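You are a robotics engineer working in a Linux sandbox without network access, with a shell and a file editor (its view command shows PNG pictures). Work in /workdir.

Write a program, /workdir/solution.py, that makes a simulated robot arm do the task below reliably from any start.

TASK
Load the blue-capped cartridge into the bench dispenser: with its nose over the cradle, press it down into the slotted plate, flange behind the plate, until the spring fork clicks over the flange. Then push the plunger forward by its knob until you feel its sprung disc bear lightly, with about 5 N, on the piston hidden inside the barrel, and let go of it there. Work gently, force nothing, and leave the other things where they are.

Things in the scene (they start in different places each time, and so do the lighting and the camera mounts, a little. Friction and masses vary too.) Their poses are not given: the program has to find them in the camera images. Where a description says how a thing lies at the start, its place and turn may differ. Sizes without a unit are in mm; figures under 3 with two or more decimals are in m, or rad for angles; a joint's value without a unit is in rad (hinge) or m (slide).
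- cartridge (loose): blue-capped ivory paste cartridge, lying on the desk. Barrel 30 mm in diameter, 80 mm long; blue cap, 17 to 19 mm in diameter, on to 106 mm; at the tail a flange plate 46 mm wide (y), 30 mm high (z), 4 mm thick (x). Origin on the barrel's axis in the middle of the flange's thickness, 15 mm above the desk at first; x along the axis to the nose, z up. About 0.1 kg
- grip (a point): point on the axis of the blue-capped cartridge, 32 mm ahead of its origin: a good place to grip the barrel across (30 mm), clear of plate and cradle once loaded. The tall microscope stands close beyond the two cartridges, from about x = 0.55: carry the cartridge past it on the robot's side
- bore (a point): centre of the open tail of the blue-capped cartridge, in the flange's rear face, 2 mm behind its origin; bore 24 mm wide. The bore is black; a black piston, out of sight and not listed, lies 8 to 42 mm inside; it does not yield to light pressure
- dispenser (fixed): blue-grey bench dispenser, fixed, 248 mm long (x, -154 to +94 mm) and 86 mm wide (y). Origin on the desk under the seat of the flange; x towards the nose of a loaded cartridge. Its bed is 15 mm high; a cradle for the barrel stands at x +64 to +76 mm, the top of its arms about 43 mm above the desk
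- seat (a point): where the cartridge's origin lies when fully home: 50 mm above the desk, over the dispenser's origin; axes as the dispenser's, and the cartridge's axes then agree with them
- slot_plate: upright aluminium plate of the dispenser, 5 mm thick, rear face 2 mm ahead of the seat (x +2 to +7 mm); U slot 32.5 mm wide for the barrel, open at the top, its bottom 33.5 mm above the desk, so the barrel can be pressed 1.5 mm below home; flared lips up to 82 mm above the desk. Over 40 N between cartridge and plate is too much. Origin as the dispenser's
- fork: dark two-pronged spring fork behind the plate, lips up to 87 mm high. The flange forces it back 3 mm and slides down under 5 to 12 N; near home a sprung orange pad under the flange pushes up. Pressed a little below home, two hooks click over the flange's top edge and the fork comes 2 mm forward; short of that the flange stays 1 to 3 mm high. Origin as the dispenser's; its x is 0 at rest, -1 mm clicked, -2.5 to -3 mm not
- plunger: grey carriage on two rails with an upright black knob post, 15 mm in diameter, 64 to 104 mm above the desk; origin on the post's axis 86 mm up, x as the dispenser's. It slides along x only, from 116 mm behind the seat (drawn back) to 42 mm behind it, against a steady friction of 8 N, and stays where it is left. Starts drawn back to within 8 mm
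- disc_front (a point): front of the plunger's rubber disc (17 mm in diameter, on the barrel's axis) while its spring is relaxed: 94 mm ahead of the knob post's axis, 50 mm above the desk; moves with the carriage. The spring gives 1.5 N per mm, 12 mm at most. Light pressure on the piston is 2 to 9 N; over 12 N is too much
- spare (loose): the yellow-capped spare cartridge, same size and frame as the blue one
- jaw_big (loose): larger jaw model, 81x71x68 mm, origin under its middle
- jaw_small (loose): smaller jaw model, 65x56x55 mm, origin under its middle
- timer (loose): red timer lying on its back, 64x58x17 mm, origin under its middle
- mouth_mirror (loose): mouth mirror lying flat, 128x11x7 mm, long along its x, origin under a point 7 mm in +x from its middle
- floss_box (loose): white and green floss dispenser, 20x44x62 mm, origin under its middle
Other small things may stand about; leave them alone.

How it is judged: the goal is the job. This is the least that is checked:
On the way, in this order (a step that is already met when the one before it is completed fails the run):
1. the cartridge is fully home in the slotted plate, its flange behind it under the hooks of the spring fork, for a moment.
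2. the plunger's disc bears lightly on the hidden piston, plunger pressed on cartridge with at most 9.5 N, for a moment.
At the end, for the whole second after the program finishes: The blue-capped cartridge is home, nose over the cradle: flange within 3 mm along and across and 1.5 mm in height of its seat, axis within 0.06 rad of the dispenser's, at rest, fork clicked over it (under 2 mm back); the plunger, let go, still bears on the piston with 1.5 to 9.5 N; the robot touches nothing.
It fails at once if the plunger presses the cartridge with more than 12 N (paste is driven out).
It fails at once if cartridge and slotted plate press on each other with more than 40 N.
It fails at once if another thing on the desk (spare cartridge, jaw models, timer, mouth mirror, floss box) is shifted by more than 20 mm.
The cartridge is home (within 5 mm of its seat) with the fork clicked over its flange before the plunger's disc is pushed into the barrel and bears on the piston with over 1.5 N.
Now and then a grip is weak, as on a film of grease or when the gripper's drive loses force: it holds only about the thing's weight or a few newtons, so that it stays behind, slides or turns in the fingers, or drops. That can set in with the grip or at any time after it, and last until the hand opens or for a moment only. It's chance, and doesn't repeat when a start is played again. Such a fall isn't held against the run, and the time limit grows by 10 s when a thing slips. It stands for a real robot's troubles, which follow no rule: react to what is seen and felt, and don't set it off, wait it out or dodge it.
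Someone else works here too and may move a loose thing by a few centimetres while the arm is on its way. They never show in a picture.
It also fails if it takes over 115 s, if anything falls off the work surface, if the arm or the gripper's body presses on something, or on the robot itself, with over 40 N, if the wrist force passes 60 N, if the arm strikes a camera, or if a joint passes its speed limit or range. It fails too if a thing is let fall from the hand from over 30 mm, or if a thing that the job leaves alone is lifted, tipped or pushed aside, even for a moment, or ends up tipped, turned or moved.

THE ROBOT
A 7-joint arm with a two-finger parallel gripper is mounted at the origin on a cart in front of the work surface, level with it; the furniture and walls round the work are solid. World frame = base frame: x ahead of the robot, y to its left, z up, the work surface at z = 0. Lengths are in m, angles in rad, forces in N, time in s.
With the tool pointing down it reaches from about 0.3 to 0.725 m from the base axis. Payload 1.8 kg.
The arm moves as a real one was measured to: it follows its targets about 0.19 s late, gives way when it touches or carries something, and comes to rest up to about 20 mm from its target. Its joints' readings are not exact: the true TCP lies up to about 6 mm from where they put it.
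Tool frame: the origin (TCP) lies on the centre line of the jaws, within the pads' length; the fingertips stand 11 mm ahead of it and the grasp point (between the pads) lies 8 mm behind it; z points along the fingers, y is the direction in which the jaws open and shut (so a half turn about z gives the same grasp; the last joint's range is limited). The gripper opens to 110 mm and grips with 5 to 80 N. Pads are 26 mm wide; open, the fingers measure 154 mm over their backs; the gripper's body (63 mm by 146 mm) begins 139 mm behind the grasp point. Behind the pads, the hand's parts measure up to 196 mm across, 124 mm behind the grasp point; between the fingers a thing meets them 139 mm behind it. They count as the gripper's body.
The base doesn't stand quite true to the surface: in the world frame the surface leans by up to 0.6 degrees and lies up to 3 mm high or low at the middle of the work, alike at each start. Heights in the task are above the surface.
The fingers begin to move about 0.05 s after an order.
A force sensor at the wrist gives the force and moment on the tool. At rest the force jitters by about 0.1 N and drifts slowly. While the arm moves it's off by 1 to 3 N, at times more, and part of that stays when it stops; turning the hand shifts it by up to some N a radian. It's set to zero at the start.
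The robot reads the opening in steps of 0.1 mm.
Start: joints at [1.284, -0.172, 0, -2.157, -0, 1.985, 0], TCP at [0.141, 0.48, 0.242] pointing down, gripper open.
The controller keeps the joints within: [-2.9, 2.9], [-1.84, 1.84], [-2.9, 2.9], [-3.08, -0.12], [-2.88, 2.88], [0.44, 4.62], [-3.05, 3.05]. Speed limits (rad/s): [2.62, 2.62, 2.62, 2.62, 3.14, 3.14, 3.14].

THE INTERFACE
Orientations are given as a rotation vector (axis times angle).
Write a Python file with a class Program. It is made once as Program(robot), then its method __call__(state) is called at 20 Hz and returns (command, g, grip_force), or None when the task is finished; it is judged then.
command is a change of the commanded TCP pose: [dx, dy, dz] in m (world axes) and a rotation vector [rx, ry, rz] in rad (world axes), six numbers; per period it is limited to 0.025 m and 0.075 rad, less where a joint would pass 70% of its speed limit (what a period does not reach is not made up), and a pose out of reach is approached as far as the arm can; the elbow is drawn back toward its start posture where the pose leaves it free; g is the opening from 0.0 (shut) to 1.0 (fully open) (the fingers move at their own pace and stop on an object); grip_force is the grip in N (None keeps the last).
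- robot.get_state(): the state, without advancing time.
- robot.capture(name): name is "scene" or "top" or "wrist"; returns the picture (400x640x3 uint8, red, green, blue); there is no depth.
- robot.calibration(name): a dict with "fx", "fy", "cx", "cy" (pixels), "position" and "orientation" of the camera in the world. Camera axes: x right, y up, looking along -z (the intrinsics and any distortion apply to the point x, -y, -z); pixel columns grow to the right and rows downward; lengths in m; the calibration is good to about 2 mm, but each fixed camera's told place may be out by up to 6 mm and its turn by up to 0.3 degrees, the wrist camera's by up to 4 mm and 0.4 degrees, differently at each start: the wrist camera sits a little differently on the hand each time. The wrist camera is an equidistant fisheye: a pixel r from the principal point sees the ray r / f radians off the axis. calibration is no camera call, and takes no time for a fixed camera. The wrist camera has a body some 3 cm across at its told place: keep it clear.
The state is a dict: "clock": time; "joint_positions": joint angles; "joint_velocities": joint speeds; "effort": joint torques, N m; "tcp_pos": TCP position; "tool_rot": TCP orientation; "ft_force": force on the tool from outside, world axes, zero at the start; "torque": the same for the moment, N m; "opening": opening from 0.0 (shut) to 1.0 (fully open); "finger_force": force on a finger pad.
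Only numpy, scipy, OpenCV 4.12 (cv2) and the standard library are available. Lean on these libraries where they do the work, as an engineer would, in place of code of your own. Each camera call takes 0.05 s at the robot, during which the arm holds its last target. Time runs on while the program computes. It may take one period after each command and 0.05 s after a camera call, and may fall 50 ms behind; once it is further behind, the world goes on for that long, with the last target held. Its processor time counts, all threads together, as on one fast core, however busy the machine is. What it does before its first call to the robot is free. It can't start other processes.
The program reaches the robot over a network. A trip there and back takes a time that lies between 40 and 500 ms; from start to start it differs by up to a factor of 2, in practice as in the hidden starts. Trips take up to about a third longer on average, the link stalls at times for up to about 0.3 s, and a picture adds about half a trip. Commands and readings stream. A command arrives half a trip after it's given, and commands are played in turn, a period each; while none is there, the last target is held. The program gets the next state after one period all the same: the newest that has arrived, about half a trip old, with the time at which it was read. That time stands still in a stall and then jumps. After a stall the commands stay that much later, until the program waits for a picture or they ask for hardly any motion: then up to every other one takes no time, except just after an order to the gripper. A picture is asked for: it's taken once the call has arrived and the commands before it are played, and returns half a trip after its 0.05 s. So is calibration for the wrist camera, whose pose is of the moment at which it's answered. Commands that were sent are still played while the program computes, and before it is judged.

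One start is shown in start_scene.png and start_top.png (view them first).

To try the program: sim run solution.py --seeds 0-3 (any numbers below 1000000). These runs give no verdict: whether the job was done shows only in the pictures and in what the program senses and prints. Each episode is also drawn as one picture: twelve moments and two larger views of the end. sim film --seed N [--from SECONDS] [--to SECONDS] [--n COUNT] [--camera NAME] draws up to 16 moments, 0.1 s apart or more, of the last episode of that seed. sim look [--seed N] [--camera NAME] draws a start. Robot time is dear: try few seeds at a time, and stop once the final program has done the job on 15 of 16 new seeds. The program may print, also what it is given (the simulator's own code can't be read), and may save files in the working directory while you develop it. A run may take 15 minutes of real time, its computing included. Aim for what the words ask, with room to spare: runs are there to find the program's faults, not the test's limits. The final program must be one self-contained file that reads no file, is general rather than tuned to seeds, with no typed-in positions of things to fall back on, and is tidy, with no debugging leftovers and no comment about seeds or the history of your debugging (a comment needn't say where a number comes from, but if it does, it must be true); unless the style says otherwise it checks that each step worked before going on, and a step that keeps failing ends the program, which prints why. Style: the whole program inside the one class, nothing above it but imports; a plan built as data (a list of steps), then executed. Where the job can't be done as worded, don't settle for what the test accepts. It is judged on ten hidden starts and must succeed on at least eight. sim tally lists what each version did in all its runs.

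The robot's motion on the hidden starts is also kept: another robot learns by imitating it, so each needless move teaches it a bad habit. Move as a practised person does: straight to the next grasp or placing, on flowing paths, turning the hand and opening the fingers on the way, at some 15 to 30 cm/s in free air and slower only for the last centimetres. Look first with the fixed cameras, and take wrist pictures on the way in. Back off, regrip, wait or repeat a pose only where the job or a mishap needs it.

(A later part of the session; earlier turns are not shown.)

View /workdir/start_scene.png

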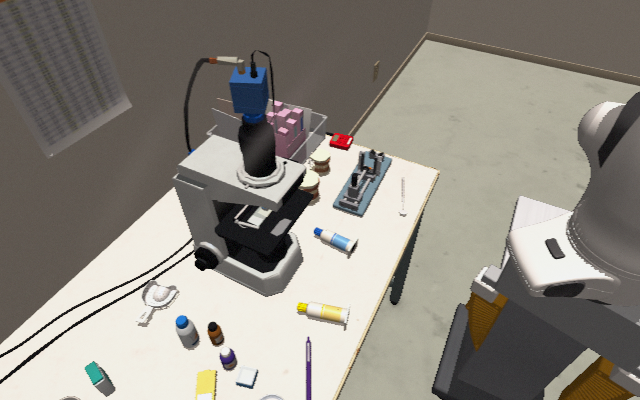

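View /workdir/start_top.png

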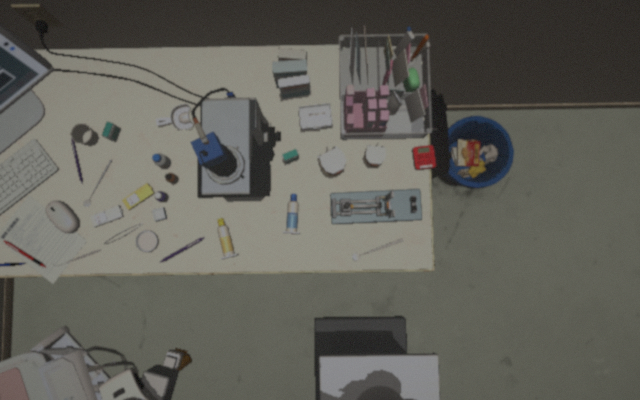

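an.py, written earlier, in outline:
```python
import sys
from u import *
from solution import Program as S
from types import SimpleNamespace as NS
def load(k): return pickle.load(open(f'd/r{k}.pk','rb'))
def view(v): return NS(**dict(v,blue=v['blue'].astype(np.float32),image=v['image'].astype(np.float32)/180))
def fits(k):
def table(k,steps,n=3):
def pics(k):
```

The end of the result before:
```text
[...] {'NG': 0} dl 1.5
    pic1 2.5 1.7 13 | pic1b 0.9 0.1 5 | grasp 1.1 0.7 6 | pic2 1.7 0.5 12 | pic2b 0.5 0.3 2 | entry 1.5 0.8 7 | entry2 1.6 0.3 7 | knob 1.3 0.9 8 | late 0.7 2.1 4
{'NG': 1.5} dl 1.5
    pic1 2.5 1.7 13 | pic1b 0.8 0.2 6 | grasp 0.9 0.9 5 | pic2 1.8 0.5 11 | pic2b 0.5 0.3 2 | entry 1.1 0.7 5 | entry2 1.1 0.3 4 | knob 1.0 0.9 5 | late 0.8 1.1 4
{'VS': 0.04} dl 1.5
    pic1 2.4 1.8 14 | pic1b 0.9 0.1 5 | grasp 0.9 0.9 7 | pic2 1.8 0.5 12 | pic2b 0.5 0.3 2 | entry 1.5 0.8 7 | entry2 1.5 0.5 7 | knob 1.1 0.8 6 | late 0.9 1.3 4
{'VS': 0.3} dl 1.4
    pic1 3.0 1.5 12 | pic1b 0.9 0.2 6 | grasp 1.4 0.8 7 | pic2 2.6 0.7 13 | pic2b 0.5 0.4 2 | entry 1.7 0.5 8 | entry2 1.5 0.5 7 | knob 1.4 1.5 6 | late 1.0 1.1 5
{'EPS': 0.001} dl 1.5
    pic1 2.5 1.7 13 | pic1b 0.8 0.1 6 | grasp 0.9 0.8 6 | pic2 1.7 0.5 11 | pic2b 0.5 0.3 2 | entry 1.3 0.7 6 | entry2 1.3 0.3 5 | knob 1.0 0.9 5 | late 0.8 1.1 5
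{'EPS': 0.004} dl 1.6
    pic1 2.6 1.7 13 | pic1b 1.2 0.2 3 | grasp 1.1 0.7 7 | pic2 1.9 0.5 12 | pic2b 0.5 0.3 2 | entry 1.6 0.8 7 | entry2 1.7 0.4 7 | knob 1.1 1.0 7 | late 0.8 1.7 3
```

```bash
cd /workdir; python3 - <<'E'
from an import *
L,V,F=load(0);D=L[-1]['disp'];_,P=pickle.load(open('d/ex1.pk','rb'))
vs=[(view(V[2]),D)]+[(view(V[j]),D@s.pose((.005,0,0))) for j in (3,4,5)]
for i in (3,4,5,7):
    c,im,st,_=P[i];f=im/np.array([206,201,192],np.float32);vs.append((NS(lens=c,fisheye=1,camera=s.pose(c['position'],c['orientation']),image=f,blue=(f[...,2]-f[...,0])/(f[...,2]+f[...,0]+.1)),s.pose([.5185,-.0127,-.001],(0,0,-1.8227))))
out=[];o2=[]
for v,D in vs:
    X,Y=np.meshgrid(np.arange(-.045,.015,.0002),np.arange(.04,-.04,-.0002),indexing='ij');u=s.project(v,s.place(D,np.stack([X,-Y,X*0+.028],-1))).astype(np.float32)
    out.append((cv2.remap(v.image,u,None,cv2.INTER_CUBIC).clip(0,1)**.6*255).astype(np.uint8));b=cv2.remap(v.blue,u,None,cv2.INTER_CUBIC);o2.append(np.dstack([(b*600+100).clip(0,255).astype(np.uint8)]*3))
    print(np.linalg.solve(D,v.camera[:,3]))
sheet(out[:4]+o2[:4]+out[4:]+o2[4:])
E
```

View /workdir/m.png

```text
[-0.0381  0.0153  0.3282  1.    ]
[-0.0362  0.0192  0.2613  1.    ]
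[-0.0331  0.022   0.2638  1.    ]
[-0.0381  0.0221  0.2653  1.    ]
[-0.0378  0.0196  0.3175  1.    ]
[-0.0382  0.0196  0.2492  1.    ]
[0.0283 0.0282 0.3357 1.    ]
[-0.1045  0.0261  0.3354  1.    ]
```

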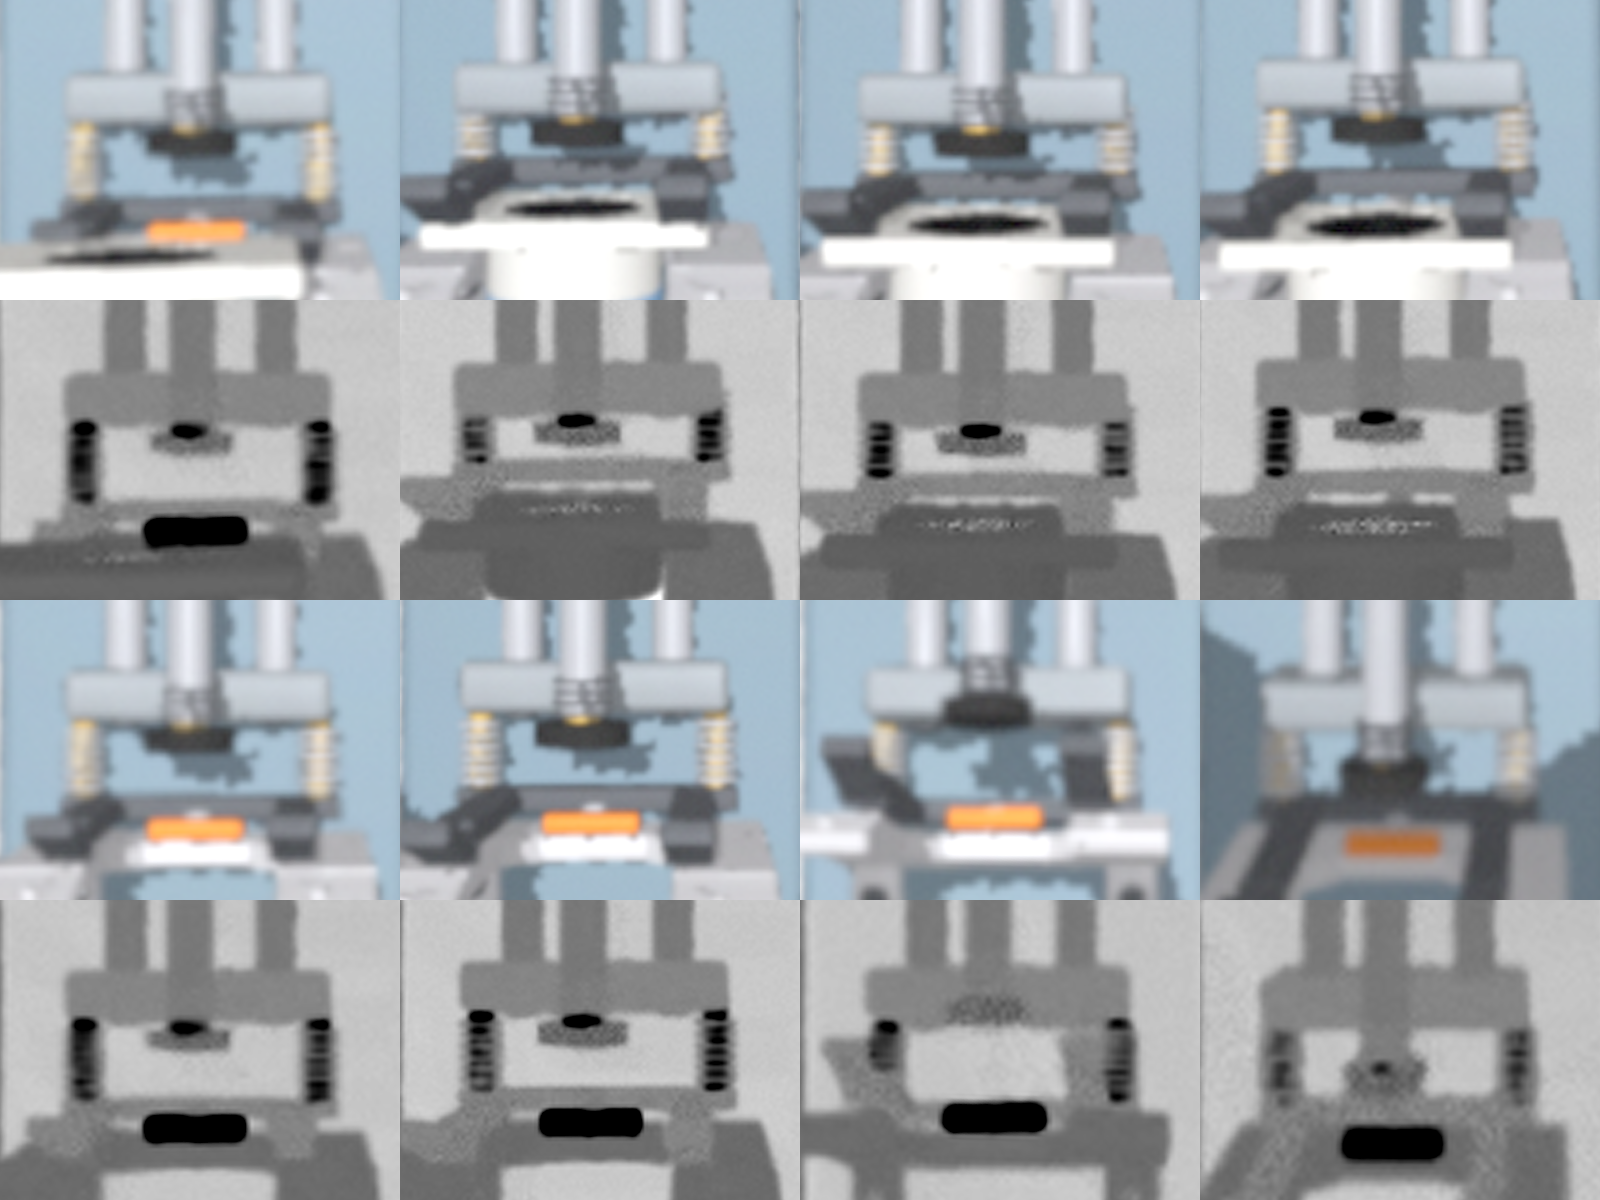

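```bash
cd /workdir; python3 - <<'E'
from an import *
_,P=pickle.load(open('d/ex1.pk','rb'));out=[]
for i,w in ((3,.055),(8,.055),(1,.03)):
    c,im,st,sc=P[i];v=NS(lens=c,fisheye=1,camera=s.pose(c['position'],c['orientation']));H=s.pose(st['tcp_pos'],st['tool_rot'])
    Z,X=np.meshgrid(np.arange(-.12,.02,.0002),np.arange(-.04,.04,.0002),indexing='ij');u=s.project(v,s.place(H,np.stack([X,X*0-w,Z],-1))).astype(np.float32)
    o=((cv2.remap(im,u,None,cv2.INTER_CUBIC)/255)**.6*255).astype(np.uint8)
    for x in (-13,0,13): o[::6,200+x*5]=(0,255,0)
    for z in range(-100,20,20): o[600+z*5,::6]=(0,255,255)
    out.append(o)
out.append(cv2.resize(P[0][3][160:335,280:380],None,fx=4,fy=4,interpolation=cv2.INTER_CUBIC));sheet(out)
E
for i in $(seq 4 35); do sim look --seed $i --camera top; done >looks.txt; python3 - <<'E'
from an import *
D=pickle.load(open('d/p0.pk','rb'));c=D['top'][0]
for i,l in enumerate(open('looks.txt')):
    f=cv2.imread(l.split()[-1])[...,::-1].astype(np.float32);sm=f[::4,::4].reshape(-1,3);lv=sm.min(1);f/=np.median(sm[lv>=np.percentile(lv,85)],0)
    v=NS(lens=c,fisheye=0,camera=s.pose(c['position'],c['orientation']),blue=(f[...,2]-f[...,0])/(f[...,2]+f[...,0]+.1))
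    a=s.find(v,s.CARTRIDGE_LOOK,(.52,.1,.015),(.25,.5),.003);sa=s.score;d=s.find(v,s.DISPENSER_LOOK,(.52,.1,.015),(.3,.5),.004);sd=s.score
    s.find(v,s.DISPENSER_LOOK,(.52,.1,.015),(.3,.5),.004,s.yaw(d)+np.pi)
    print(i+4,a[:2,3].round(3),'%.2f %.2f'%(s.yaw(a),sa),d[:2,3].round(3),'%.2f %.2f flip %.2f'%(s.yaw(d),sd,s.score))
E
```

View /workdir/m.png

```text
4 [0.487 0.305] -0.28 0.72 [ 0.554 -0.009] -1.78 0.56 flip 0.50
5 [0.491 0.259] -0.68 0.65 [0.537 0.002] -1.68 0.34 flip 0.30
6 [0.422 0.383] 0.00 0.64 [0.517 0.094] -1.68 0.58 flip 0.53
7 [0.42  0.341] 0.40 0.77 [0.601 0.094] -1.68 0.74 flip 0.66
8 [0.542 0.253] -0.08 0.66 [0.59  0.011] -1.38 0.35 flip 0.30
9 [0.519 0.173] 0.40 0.71 [ 0.575 -0.026] -1.48 0.66 flip 0.61
10 [0.446 0.377] 0.00 0.72 [0.541 0.002] -1.68 0.70 flip 0.65
11 [0.485 0.268] -0.08 0.81 [0.522 0.031] -1.78 0.79 flip 0.72
12 [0.463 0.428] -0.28 0.75 [0.538 0.059] -1.78 0.71 flip 0.65
13 [0.471 0.431] -0.38 0.71 [0.593 0.042] -1.68 0.71 flip 0.65
14 [0.489 0.204] 0.20 0.81 [ 0.562 -0.005] -1.38 0.79 flip 0.72
15 [0.503 0.278] -0.58 0.61 [ 0.566 -0.021] -1.78 0.50 flip 0.44
16 [0.453 0.396] -0.18 0.72 [0.609 0.03 ] -1.68 0.55 flip 0.49
17 [0.474 0.303] -0.18 0.68 [0.604 0.03 ] -1.58 0.69 flip 0.64
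18 [0.536 0.205] -0.08 0.77 [ 0.574 -0.025] -1.78 0.78 flip 0.71
19 [0.417 0.351] 0.50 0.67 [0.546 0.059] -1.78 0.73 flip 0.66
20 [0.499 0.214] 0.30 0.80 [0.551 0.054] 1.60 0.68 flip 0.69
21 [0.482 0.256] -0.48 0.64 [ 0.53  -0.005] -1.78 0.71 flip 0.64
22 [0.452 0.197] 0.00 0.70 [0.543 0.002] -1.48 0.49 flip 0.43
23 [0.441 0.417] -0.18 0.80 [0.518 0.067] -1.78 0.79 flip 0.71
24 [0.447 0.398] -0.38 0.73 [ 0.584 -0.006] -1.58 0.60 flip 0.52
25 [0.422 0.42 ] 0.10 0.68 [0.569 0.058] -1.68 0.70 flip 0.64
26 [0.499 0.224] -0.28 0.71 [0.531 0.006] -1.48 0.73 flip 0.67
27 [0.458 0.311] 0.00 0.78 [0.553 0.05 ] -1.68 0.77 flip 0.69
28 [0.407 0.404] 0.00 0.78 [0.542 0.023] -1.78 0.77 flip 0.70
29 [0.419 0.362] 0.00 0.77 [0.545 0.002] -1.68 0.79 flip 0.72
30 [0.509 0.257] -0.58 0.71 [ 0.576 -0.018] -1.58 0.75 flip 0.68
31 [0.446 0.296] 0.00 0.77 [0.564 0.018] -1.58 0.66 flip 0.59
32 [0.483 0.227] -0.38 0.74 [ 0.577 -0.006] -1.68 0.71 flip 0.64
33 [0.407 0.284] 0.00 0.78 [ 0.509 -0.002] -1.68 0.80 flip 0.71
34 [0.424 0.25 ] 0.30 0.65 [ 0.559 -0.018] -1.48 0.57 flip 0.52
35 [0.497 0.223] -0.08 0.67 [0.538 0.011] -1.38 0.69 flip 0.64
```

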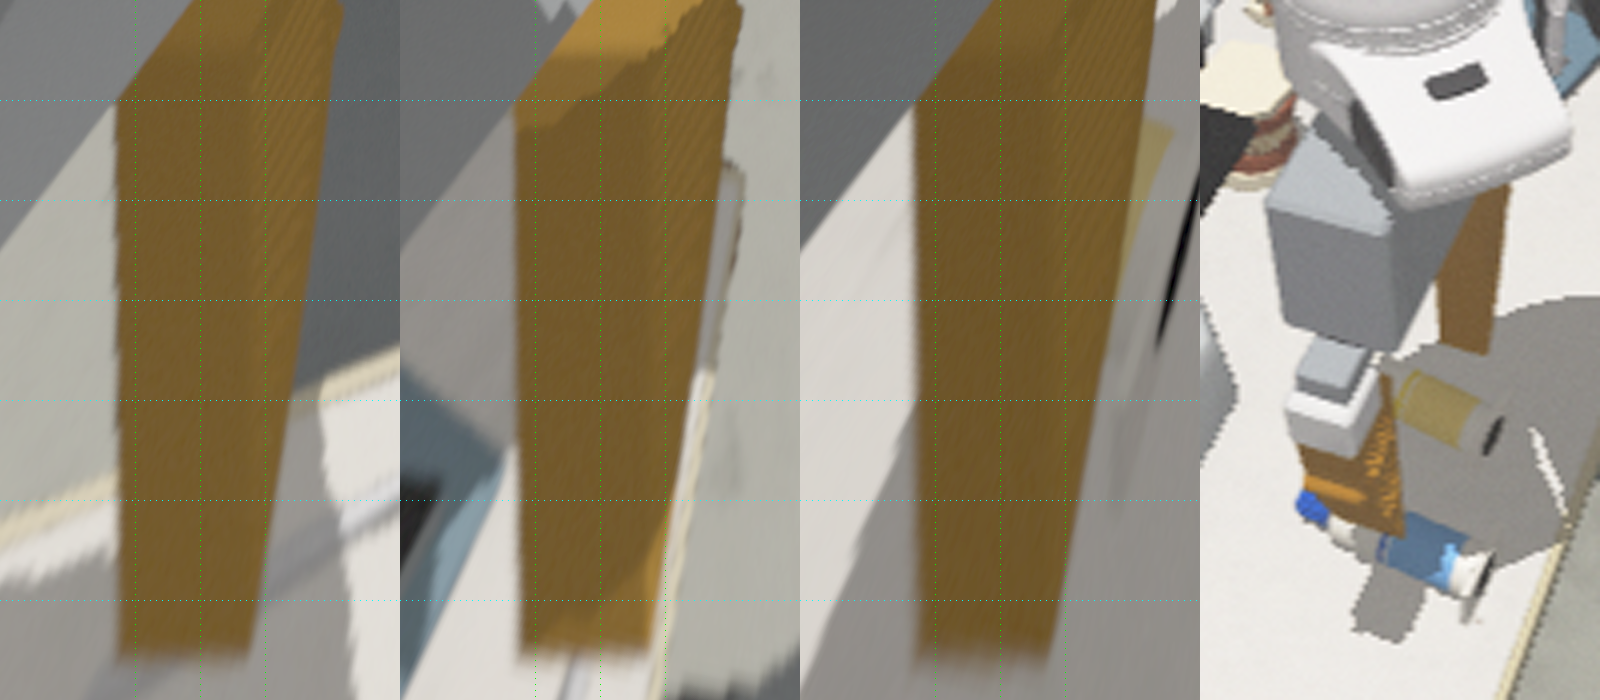

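```bash
cd /workdir; cat > reg.py <<'E'
from an import *
D=pickle.load(open('d/p0.pk','rb'));c,ref=D['top'];sift=cv2.SIFT_create(contrastThreshold=.015);k0,d0=sift.detectAndCompute(cv2.cvtColor(ref,cv2.COLOR_RGB2GRAY),None);out=[];ims=[]
for i,l in enumerate(open('looks.txt')):
    im=cv2.imread(l.split()[-1])[...,::-1].copy();k,d=sift.detectAndCompute(cv2.cvtColor(im,cv2.COLOR_RGB2GRAY),None)
    m=[a for a,b in cv2.BFMatcher().knnMatch(d,d0,2) if a.distance<.75*b.distance]
    A,_=cv2.estimateAffine2D(np.float32([k[a.queryIdx].pt for a in m]),np.float32([k0[a.trainIdx].pt for a in m]),ransacReprojThreshold=2)
    im=cv2.warpAffine(im,A,(640,400),borderMode=cv2.BORDER_REPLICATE);ims.append(im);out.append(cv2.resize((im[140:290,190:450]*1.6).clip(0,255).astype(np.uint8),None,fx=1.5,fy=1.5))
pickle.dump((c,ims),open('d/tops.pk','wb'));sheet(out,5)
for i,im in enumerate(ims):
    f=im.astype(np.float32);sm=f[::4,::4].reshape(-1,3);lv=sm.min(1);w=np.median(sm[lv>=np.percentile(lv,85)],0);f/=w
    v=NS(lens=c,fisheye=0,camera=s.pose(c['position'],c['orientation']),blue=(f[...,2]-f[...,0])/(f[...,2]+f[...,0]+.1))
    a=s.find(v,s.CARTRIDGE_LOOK,(.52,.1,.015),(.25,.5),.003);sa=s.score;d=s.find(v,s.DISPENSER_LOOK,(.52,.1,.015),(.3,.5),.004);sd=s.score
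    u=s.project(v,s.place(d,[[.035,0,0],[.035,.07,0]])).astype(int);g=s.place(a,(.03,0,0))
    print(i+4,g[:2].round(3),'%.2f q7 %.2f'%(s.yaw(a),np.arctan2(g[1],g[0])-np.pi-s.yaw(a)),d[:2,3].round(3),'%.2f %.2f'%(s.yaw(d),sd),w,[v.blue[y-2:y+3,x-2:x+3].mean().round(2) for x,y in u],s.place(d,(-.227,0,0))[:2].round(3))
E
python3 reg.py
```

View /workdir/m.png

```text
4 [0.535 0.278] -0.38 q7 -2.28 [ 0.562 -0.033] -1.78 0.56 [138. 139. 140.] [np.float32(0.08), np.float32(0.0)] [0.61  0.189]
5 [0.512 0.225] -0.68 q7 -2.04 [ 0.525 -0.018] -1.68 0.33 [134. 136. 138.] [np.float32(0.05), np.float32(-0.0)] [0.55  0.208]
6 [0.428 0.368] 0.00 q7 -2.43 [0.497 0.074] -1.68 0.58 [122. 121. 122.] [np.float32(0.09), np.float32(-0.0)] [0.522 0.3  ]
7 [0.433 0.316] 0.40 q7 -2.91 [0.581 0.058] -1.68 0.71 [125. 124. 119.] [np.float32(0.12), np.float32(0.01)] [0.606 0.284]
8 [0.575 0.232] -0.18 q7 -2.58 [ 0.586 -0.013] -1.38 0.34 [138. 141. 136.] [np.float32(0.05), np.float32(-0.01)] [0.543 0.21 ]
9 [0.535 0.187] 0.40 q7 -3.20 [ 0.559 -0.03 ] -1.48 0.67 [137. 137. 131.] [np.float32(0.11), np.float32(-0.01)] [0.539 0.196]
10 [0.467 0.344] 0.00 q7 -2.51 [ 0.518 -0.037] -1.78 0.72 [142. 136. 126.] [np.float32(0.12), np.float32(-0.0)] [0.566 0.185]
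11 [0.53  0.256] -0.08 q7 -2.61 [0.534 0.023] -1.78 0.79 [127. 124. 118.] [np.float32(0.13), np.float32(-0.0)] [0.582 0.245]
12 [0.48  0.405] -0.28 q7 -2.16 [0.53  0.039] -1.78 0.71 [139. 137. 131.] [np.float32(0.11), np.float32(-0.0)] [0.578 0.261]
13 [0.475 0.422] -0.38 q7 -2.03 [0.561 0.046] -1.68 0.70 [132. 130. 124.] [np.float32(0.11), np.float32(-0.0)] [0.586 0.272]
14 [0.53  0.198] 0.20 q7 -2.98 [ 0.566 -0.013] -1.38 0.78 [142. 136. 128.] [np.float32(0.13), np.float32(-0.0)] [0.523 0.21 ]
15 [0.516 0.256] -0.58 q7 -2.10 [ 0.55  -0.029] -1.78 0.49 [139. 139. 139.] [np.float32(0.07), np.float32(-0.0)] [0.598 0.193]
16 [0.467 0.391] -0.18 q7 -2.26 [0.593 0.018] -1.68 0.57 [138. 140. 139.] [np.float32(0.09), np.float32(-0.01)] [0.618 0.244]
17 [0.483 0.291] -0.28 q7 -2.32 [0.573 0.022] -1.68 0.69 [125. 118. 106.] [np.float32(0.11), np.float32(-0.01)] [0.598 0.248]
18 [0.557 0.196] -0.08 q7 -2.72 [ 0.562 -0.037] -1.78 0.81 [130. 125. 116.] [np.float32(0.13), np.float32(-0.0)] [0.61  0.185]
19 [0.442 0.361] 0.40 q7 -2.86 [0.542 0.047] -1.78 0.75 [131. 126. 119.] [np.float32(0.12), np.float32(-0.0)] [0.59  0.269]
20 [0.519 0.193] 0.30 q7 -3.09 [ 0.536 -0.034] -1.58 0.67 [128. 125. 118.] [np.float32(0.1), np.float32(-0.0)] [0.538 0.193]
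21 [0.517 0.212] -0.38 q7 -2.37 [ 0.546 -0.033] -1.78 0.73 [134. 132. 127.] [np.float32(0.12), np.float32(-0.0)] [0.594 0.189]
22 [0.491 0.188] 0.00 q7 -2.78 [ 0.555 -0.01 ] -1.48 0.48 [140. 139. 141.] [np.float32(0.07), np.float32(-0.01)] [0.535 0.216]
23 [0.449 0.379] -0.18 q7 -2.26 [0.506 0.035] -1.78 0.79 [124. 118. 107.] [np.float32(0.14), np.float32(-0.0)] [0.554 0.257]
24 [0.454 0.389] -0.38 q7 -2.05 [ 0.56  -0.006] -1.58 0.61 [127. 126. 127.] [np.float32(0.1), np.float32(-0.0)] [0.562 0.221]
25 [0.437 0.39 ] 0.20 q7 -2.61 [0.557 0.026] -1.68 0.70 [141. 136. 127.] [np.float32(0.12), np.float32(0.0)] [0.582 0.252]
26 [0.525 0.198] -0.28 q7 -2.50 [ 0.527 -0.018] -1.48 0.75 [132. 130. 126.] [np.float32(0.12), np.float32(0.0)] [0.507 0.208]
27 [0.464 0.284] 0.00 q7 -2.59 [0.533 0.018] -1.68 0.78 [130. 127. 120.] [np.float32(0.13), np.float32(-0.0)] [0.558 0.244]
28 [0.434 0.368] 0.00 q7 -2.44 [ 0.53  -0.013] -1.78 0.78 [138. 136. 133.] [np.float32(0.12), np.float32(0.0)] [0.578 0.209]
29 [0.458 0.353] 0.00 q7 -2.48 [ 0.553 -0.01 ] -1.68 0.80 [135. 129. 119.] [np.float32(0.14), np.float32(0.0)] [0.578 0.216]
30 [0.513 0.232] -0.58 q7 -2.13 [ 0.559 -0.03 ] -1.48 0.74 [127. 125. 121.] [np.float32(0.13), np.float32(-0.0)] [0.539 0.196]
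31 [0.47  0.272] 0.00 q7 -2.62 [ 0.556 -0.01 ] -1.58 0.67 [139. 141. 130.] [np.float32(0.1), np.float32(-0.01)] [0.558 0.217]
32 [0.508 0.188] -0.38 q7 -2.40 [ 0.573 -0.034] -1.68 0.73 [123. 123. 124.] [np.float32(0.12), np.float32(0.0)] [0.598 0.192]
33 [0.452 0.281] 0.00 q7 -2.59 [ 0.517 -0.014] -1.68 0.80 [135. 133. 133.] [np.float32(0.14), np.float32(0.0)] [0.542 0.212]
34 [0.428 0.255] 0.20 q7 -2.80 [ 0.527 -0.03 ] -1.48 0.57 [135. 135. 125.] [np.float32(0.08), np.float32(0.0)] [0.507 0.196]
35 [0.524 0.202] -0.08 q7 -2.69 [ 0.534 -0.009] -1.38 0.69 [132. 129. 120.] [np.float32(0.11), np.float32(-0.01)] [0.491 0.214]
```

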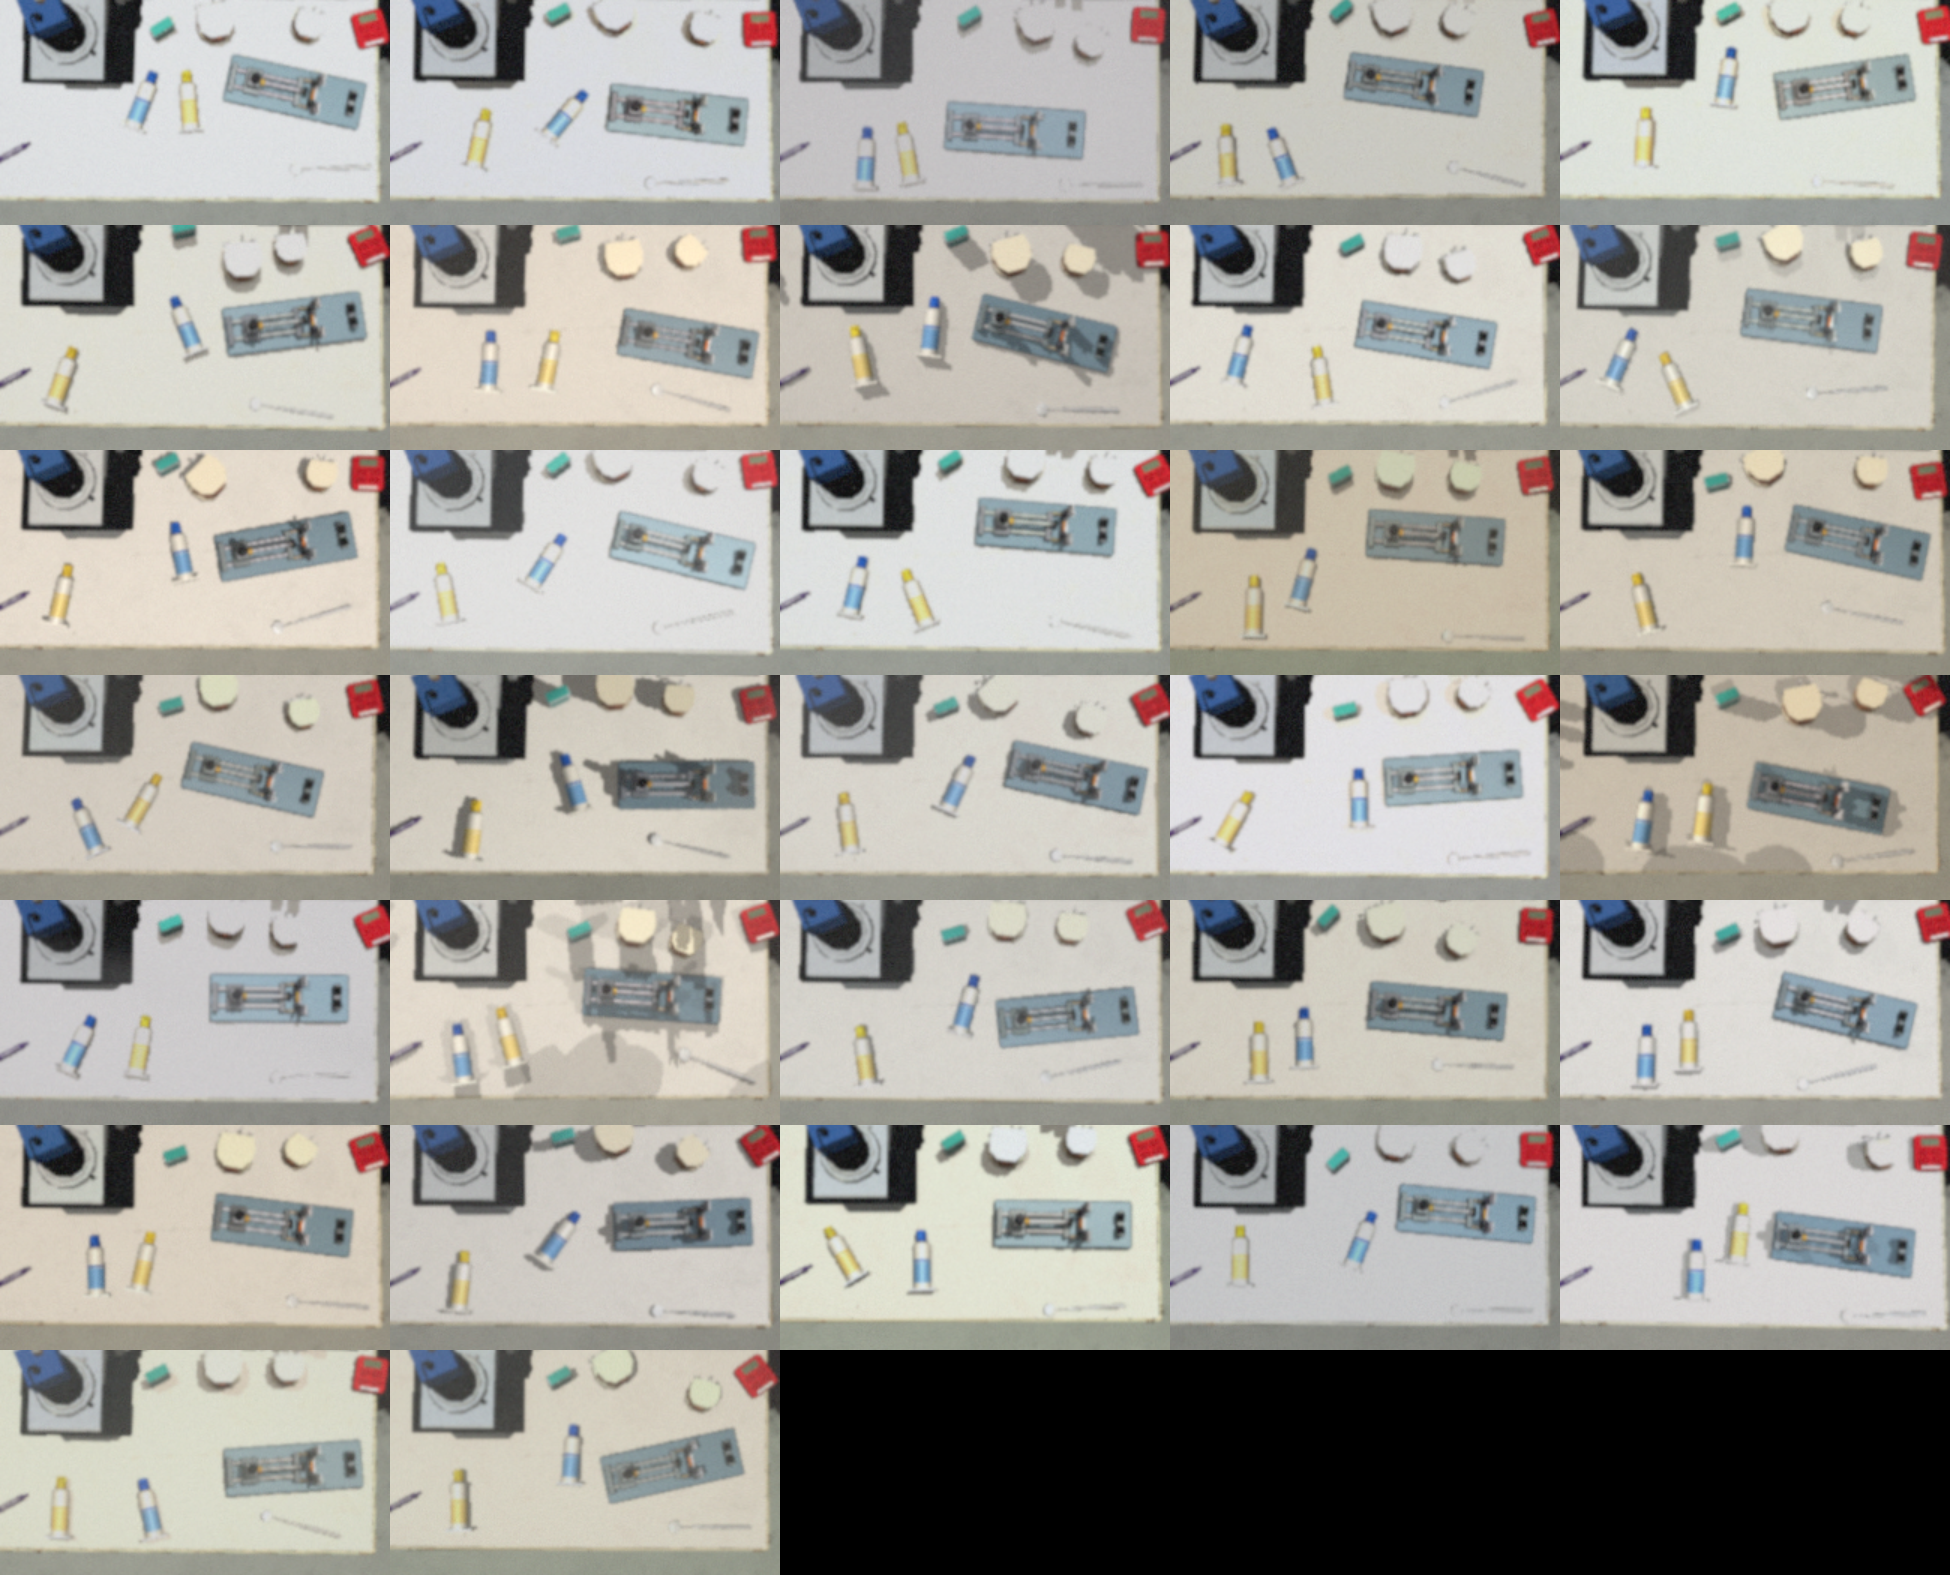

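```bash
cd /workdir; python3 - <<'E'
from an import *
D=pickle.load(open('d/p0.pk','rb'));L,V,F=load(0)
def z(im,x,y,w,h,k,g=.6):
    o=(((cv2.resize(im[y:y+h,x:x+w],None,fx=k,fy=k,interpolation=cv2.INTER_CUBIC))/255)**g*255).astype(np.uint8)
    for a in range(0,w,20): cv2.putText(o,str(x+a),(a*k,12),0,.4,(255,0,0));o[::8,a*k]=(255,0,0)
    for a in range(0,h,20): cv2.putText(o,str(y+a),(0,a*k+10),0,.4,(255,0,0));o[a*k,::8]=(255,0,0)
    return o
sheet([z(D['scene'][1],120,100,200,200,5),z(D['top'][1],180,80,125,125,8),z(V[8]['image'],220,0,200,200,5),z(D['wrist'][1],515,80,125,125,8)],2)
E
```

View /workdir/m.png

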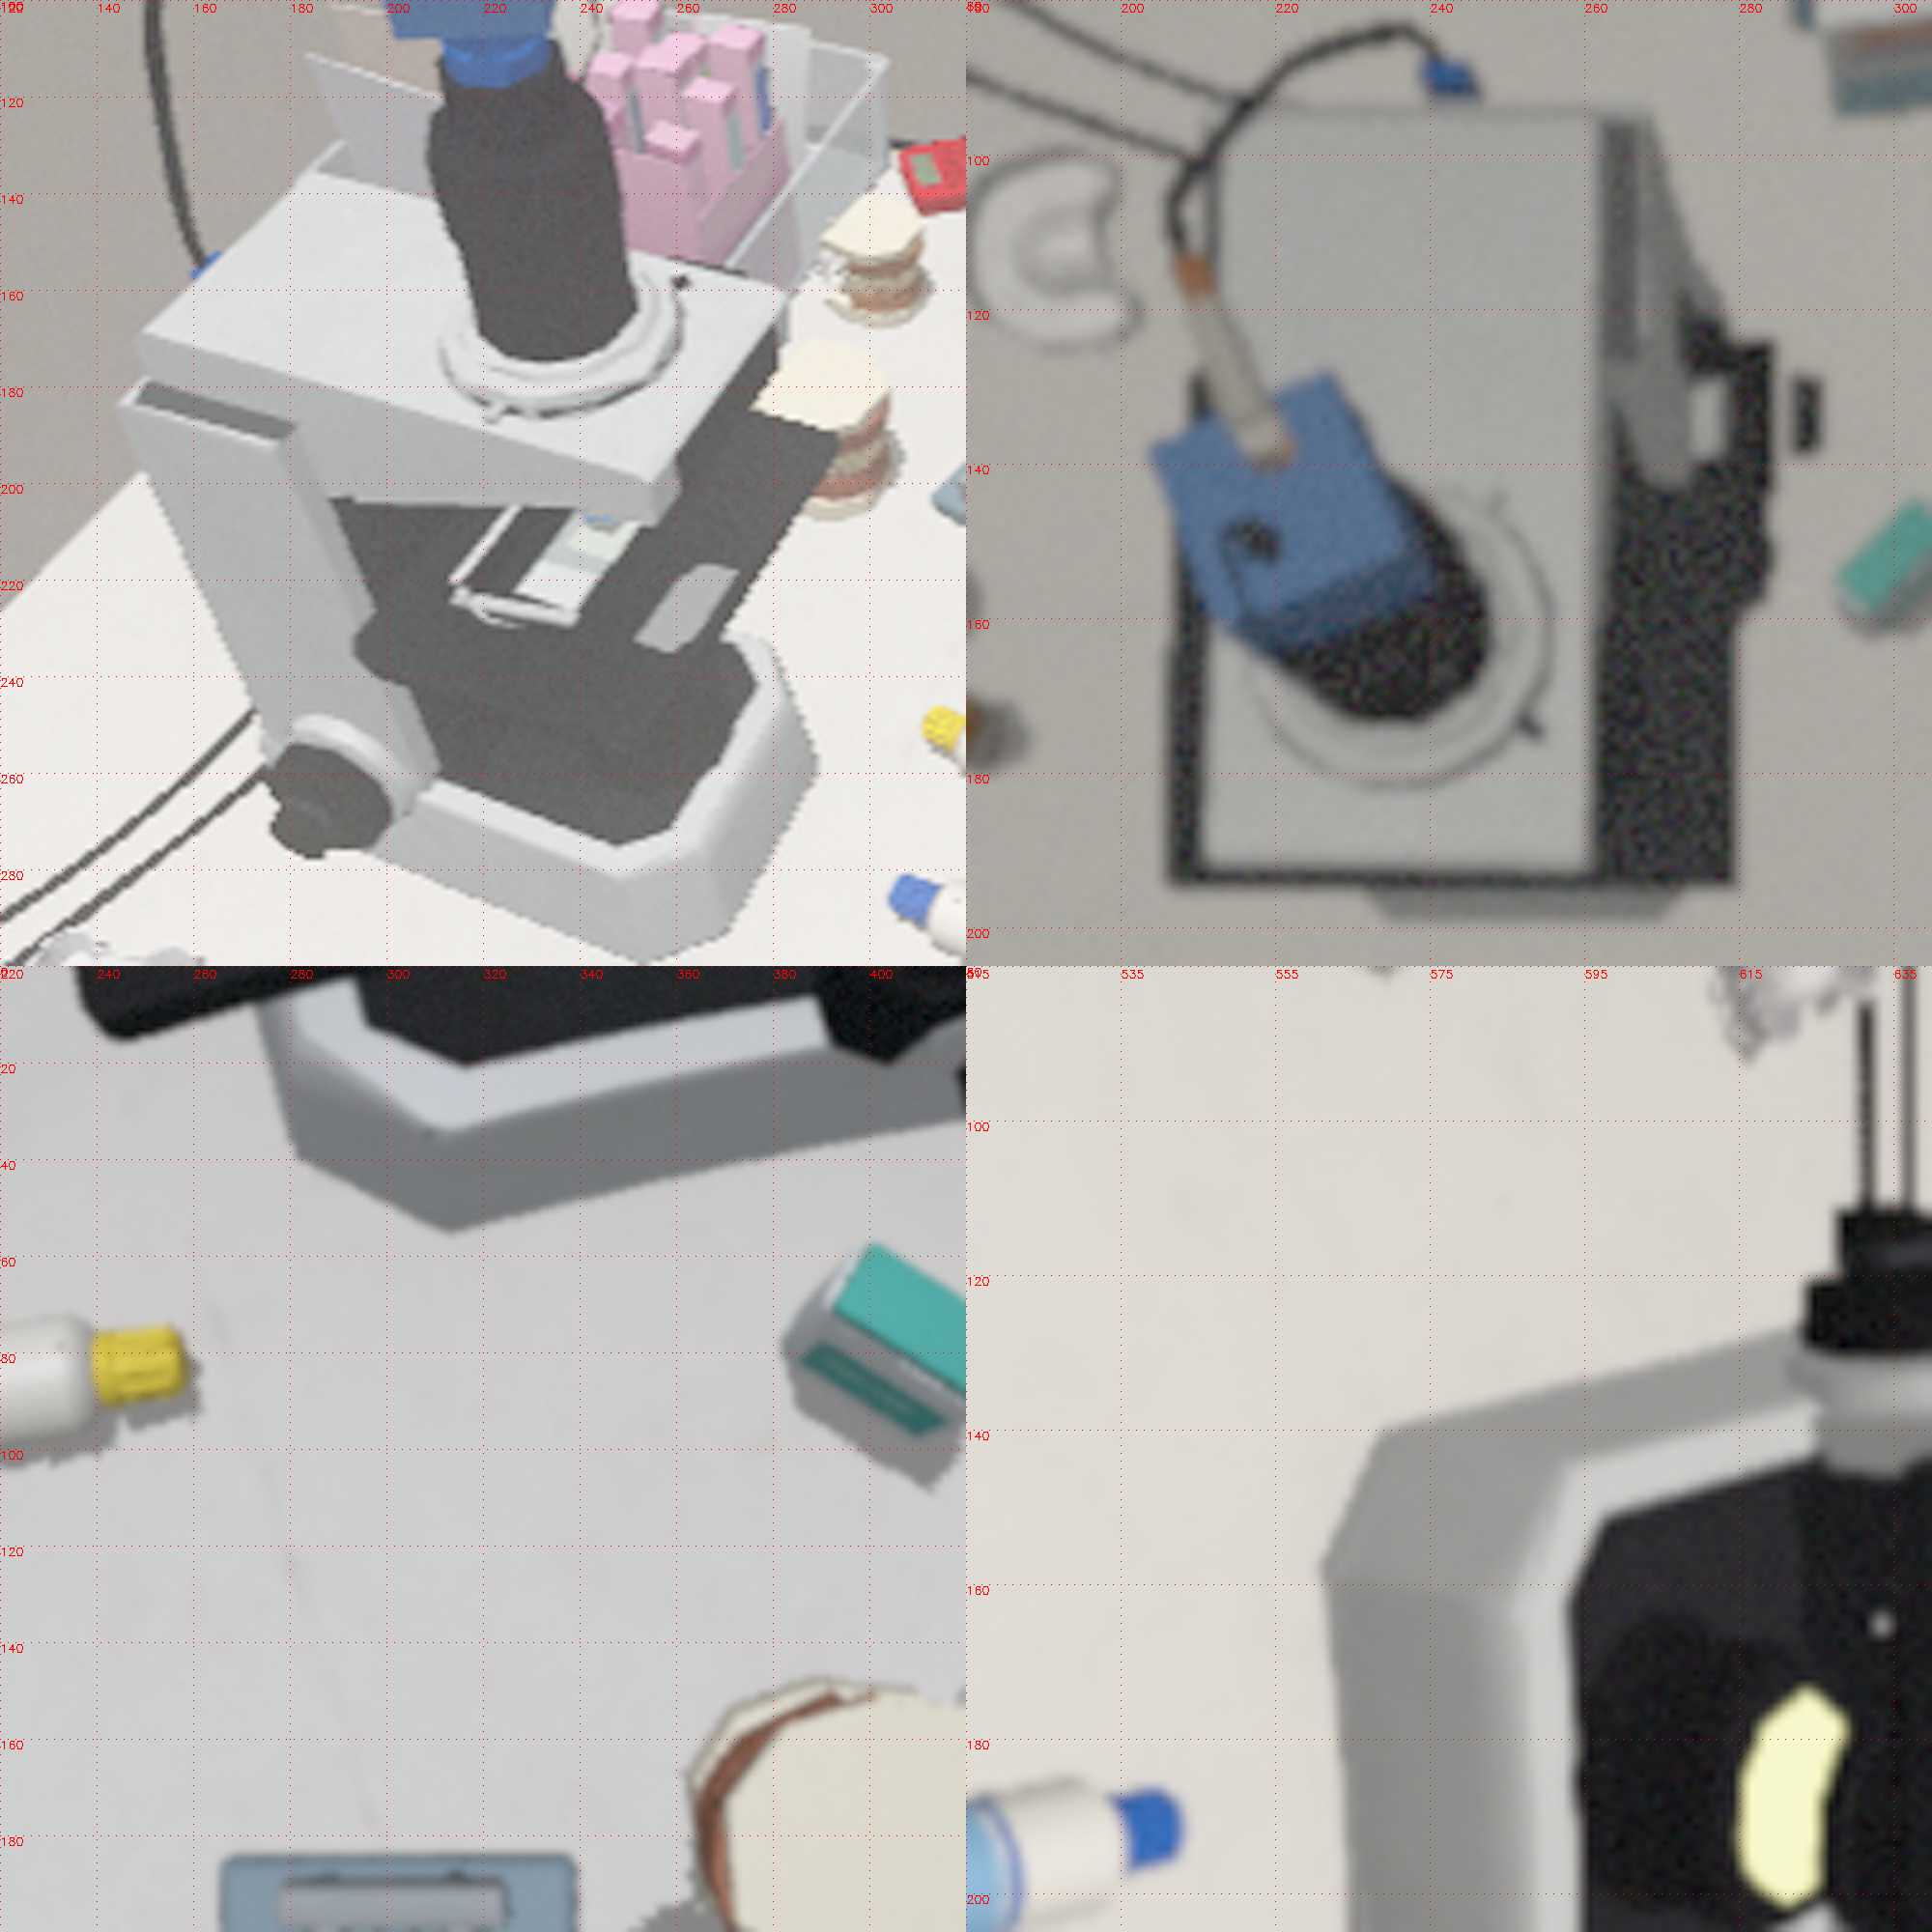

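```bash
cd /workdir; python3 - <<'E'
from an import *
D=pickle.load(open('d/p0.pk','rb'))
def tri(a,b):
    A=np.zeros((3,3));B=np.zeros(3)
    for n,u in (('scene',a),('top',b)):
        d=ray(D[n][0],u);d/=np.linalg.norm(d);Pm=np.eye(3)-np.outer(d,d);A+=Pm;B+=Pm@D[n][0]['position']
    return np.linalg.solve(A,B)
print('arm',tri((283,160),(260,192)),tri((256,199),(210.5,192)),'stage',tri((294,189),(279,194)))
print(back(D['top'][0],[[279,194],[206,194]],.16),back(D['top'][0],[[260,192]],.29),back(D['top'][0],[[269,198.5],[273,194]],0))
E
```

```text
arm [0.557  0.3063 0.3018] [0.5554 0.41   0.3033] stage [0.5624 0.2718 0.1974]
[[0.5718 0.2764 0.16  ]
 [0.5711 0.4512 0.16  ]] [[0.5622 0.3092 0.29  ]] [[0.5763 0.3132 0.    ]
 [0.5886 0.3025 0.    ]]
```

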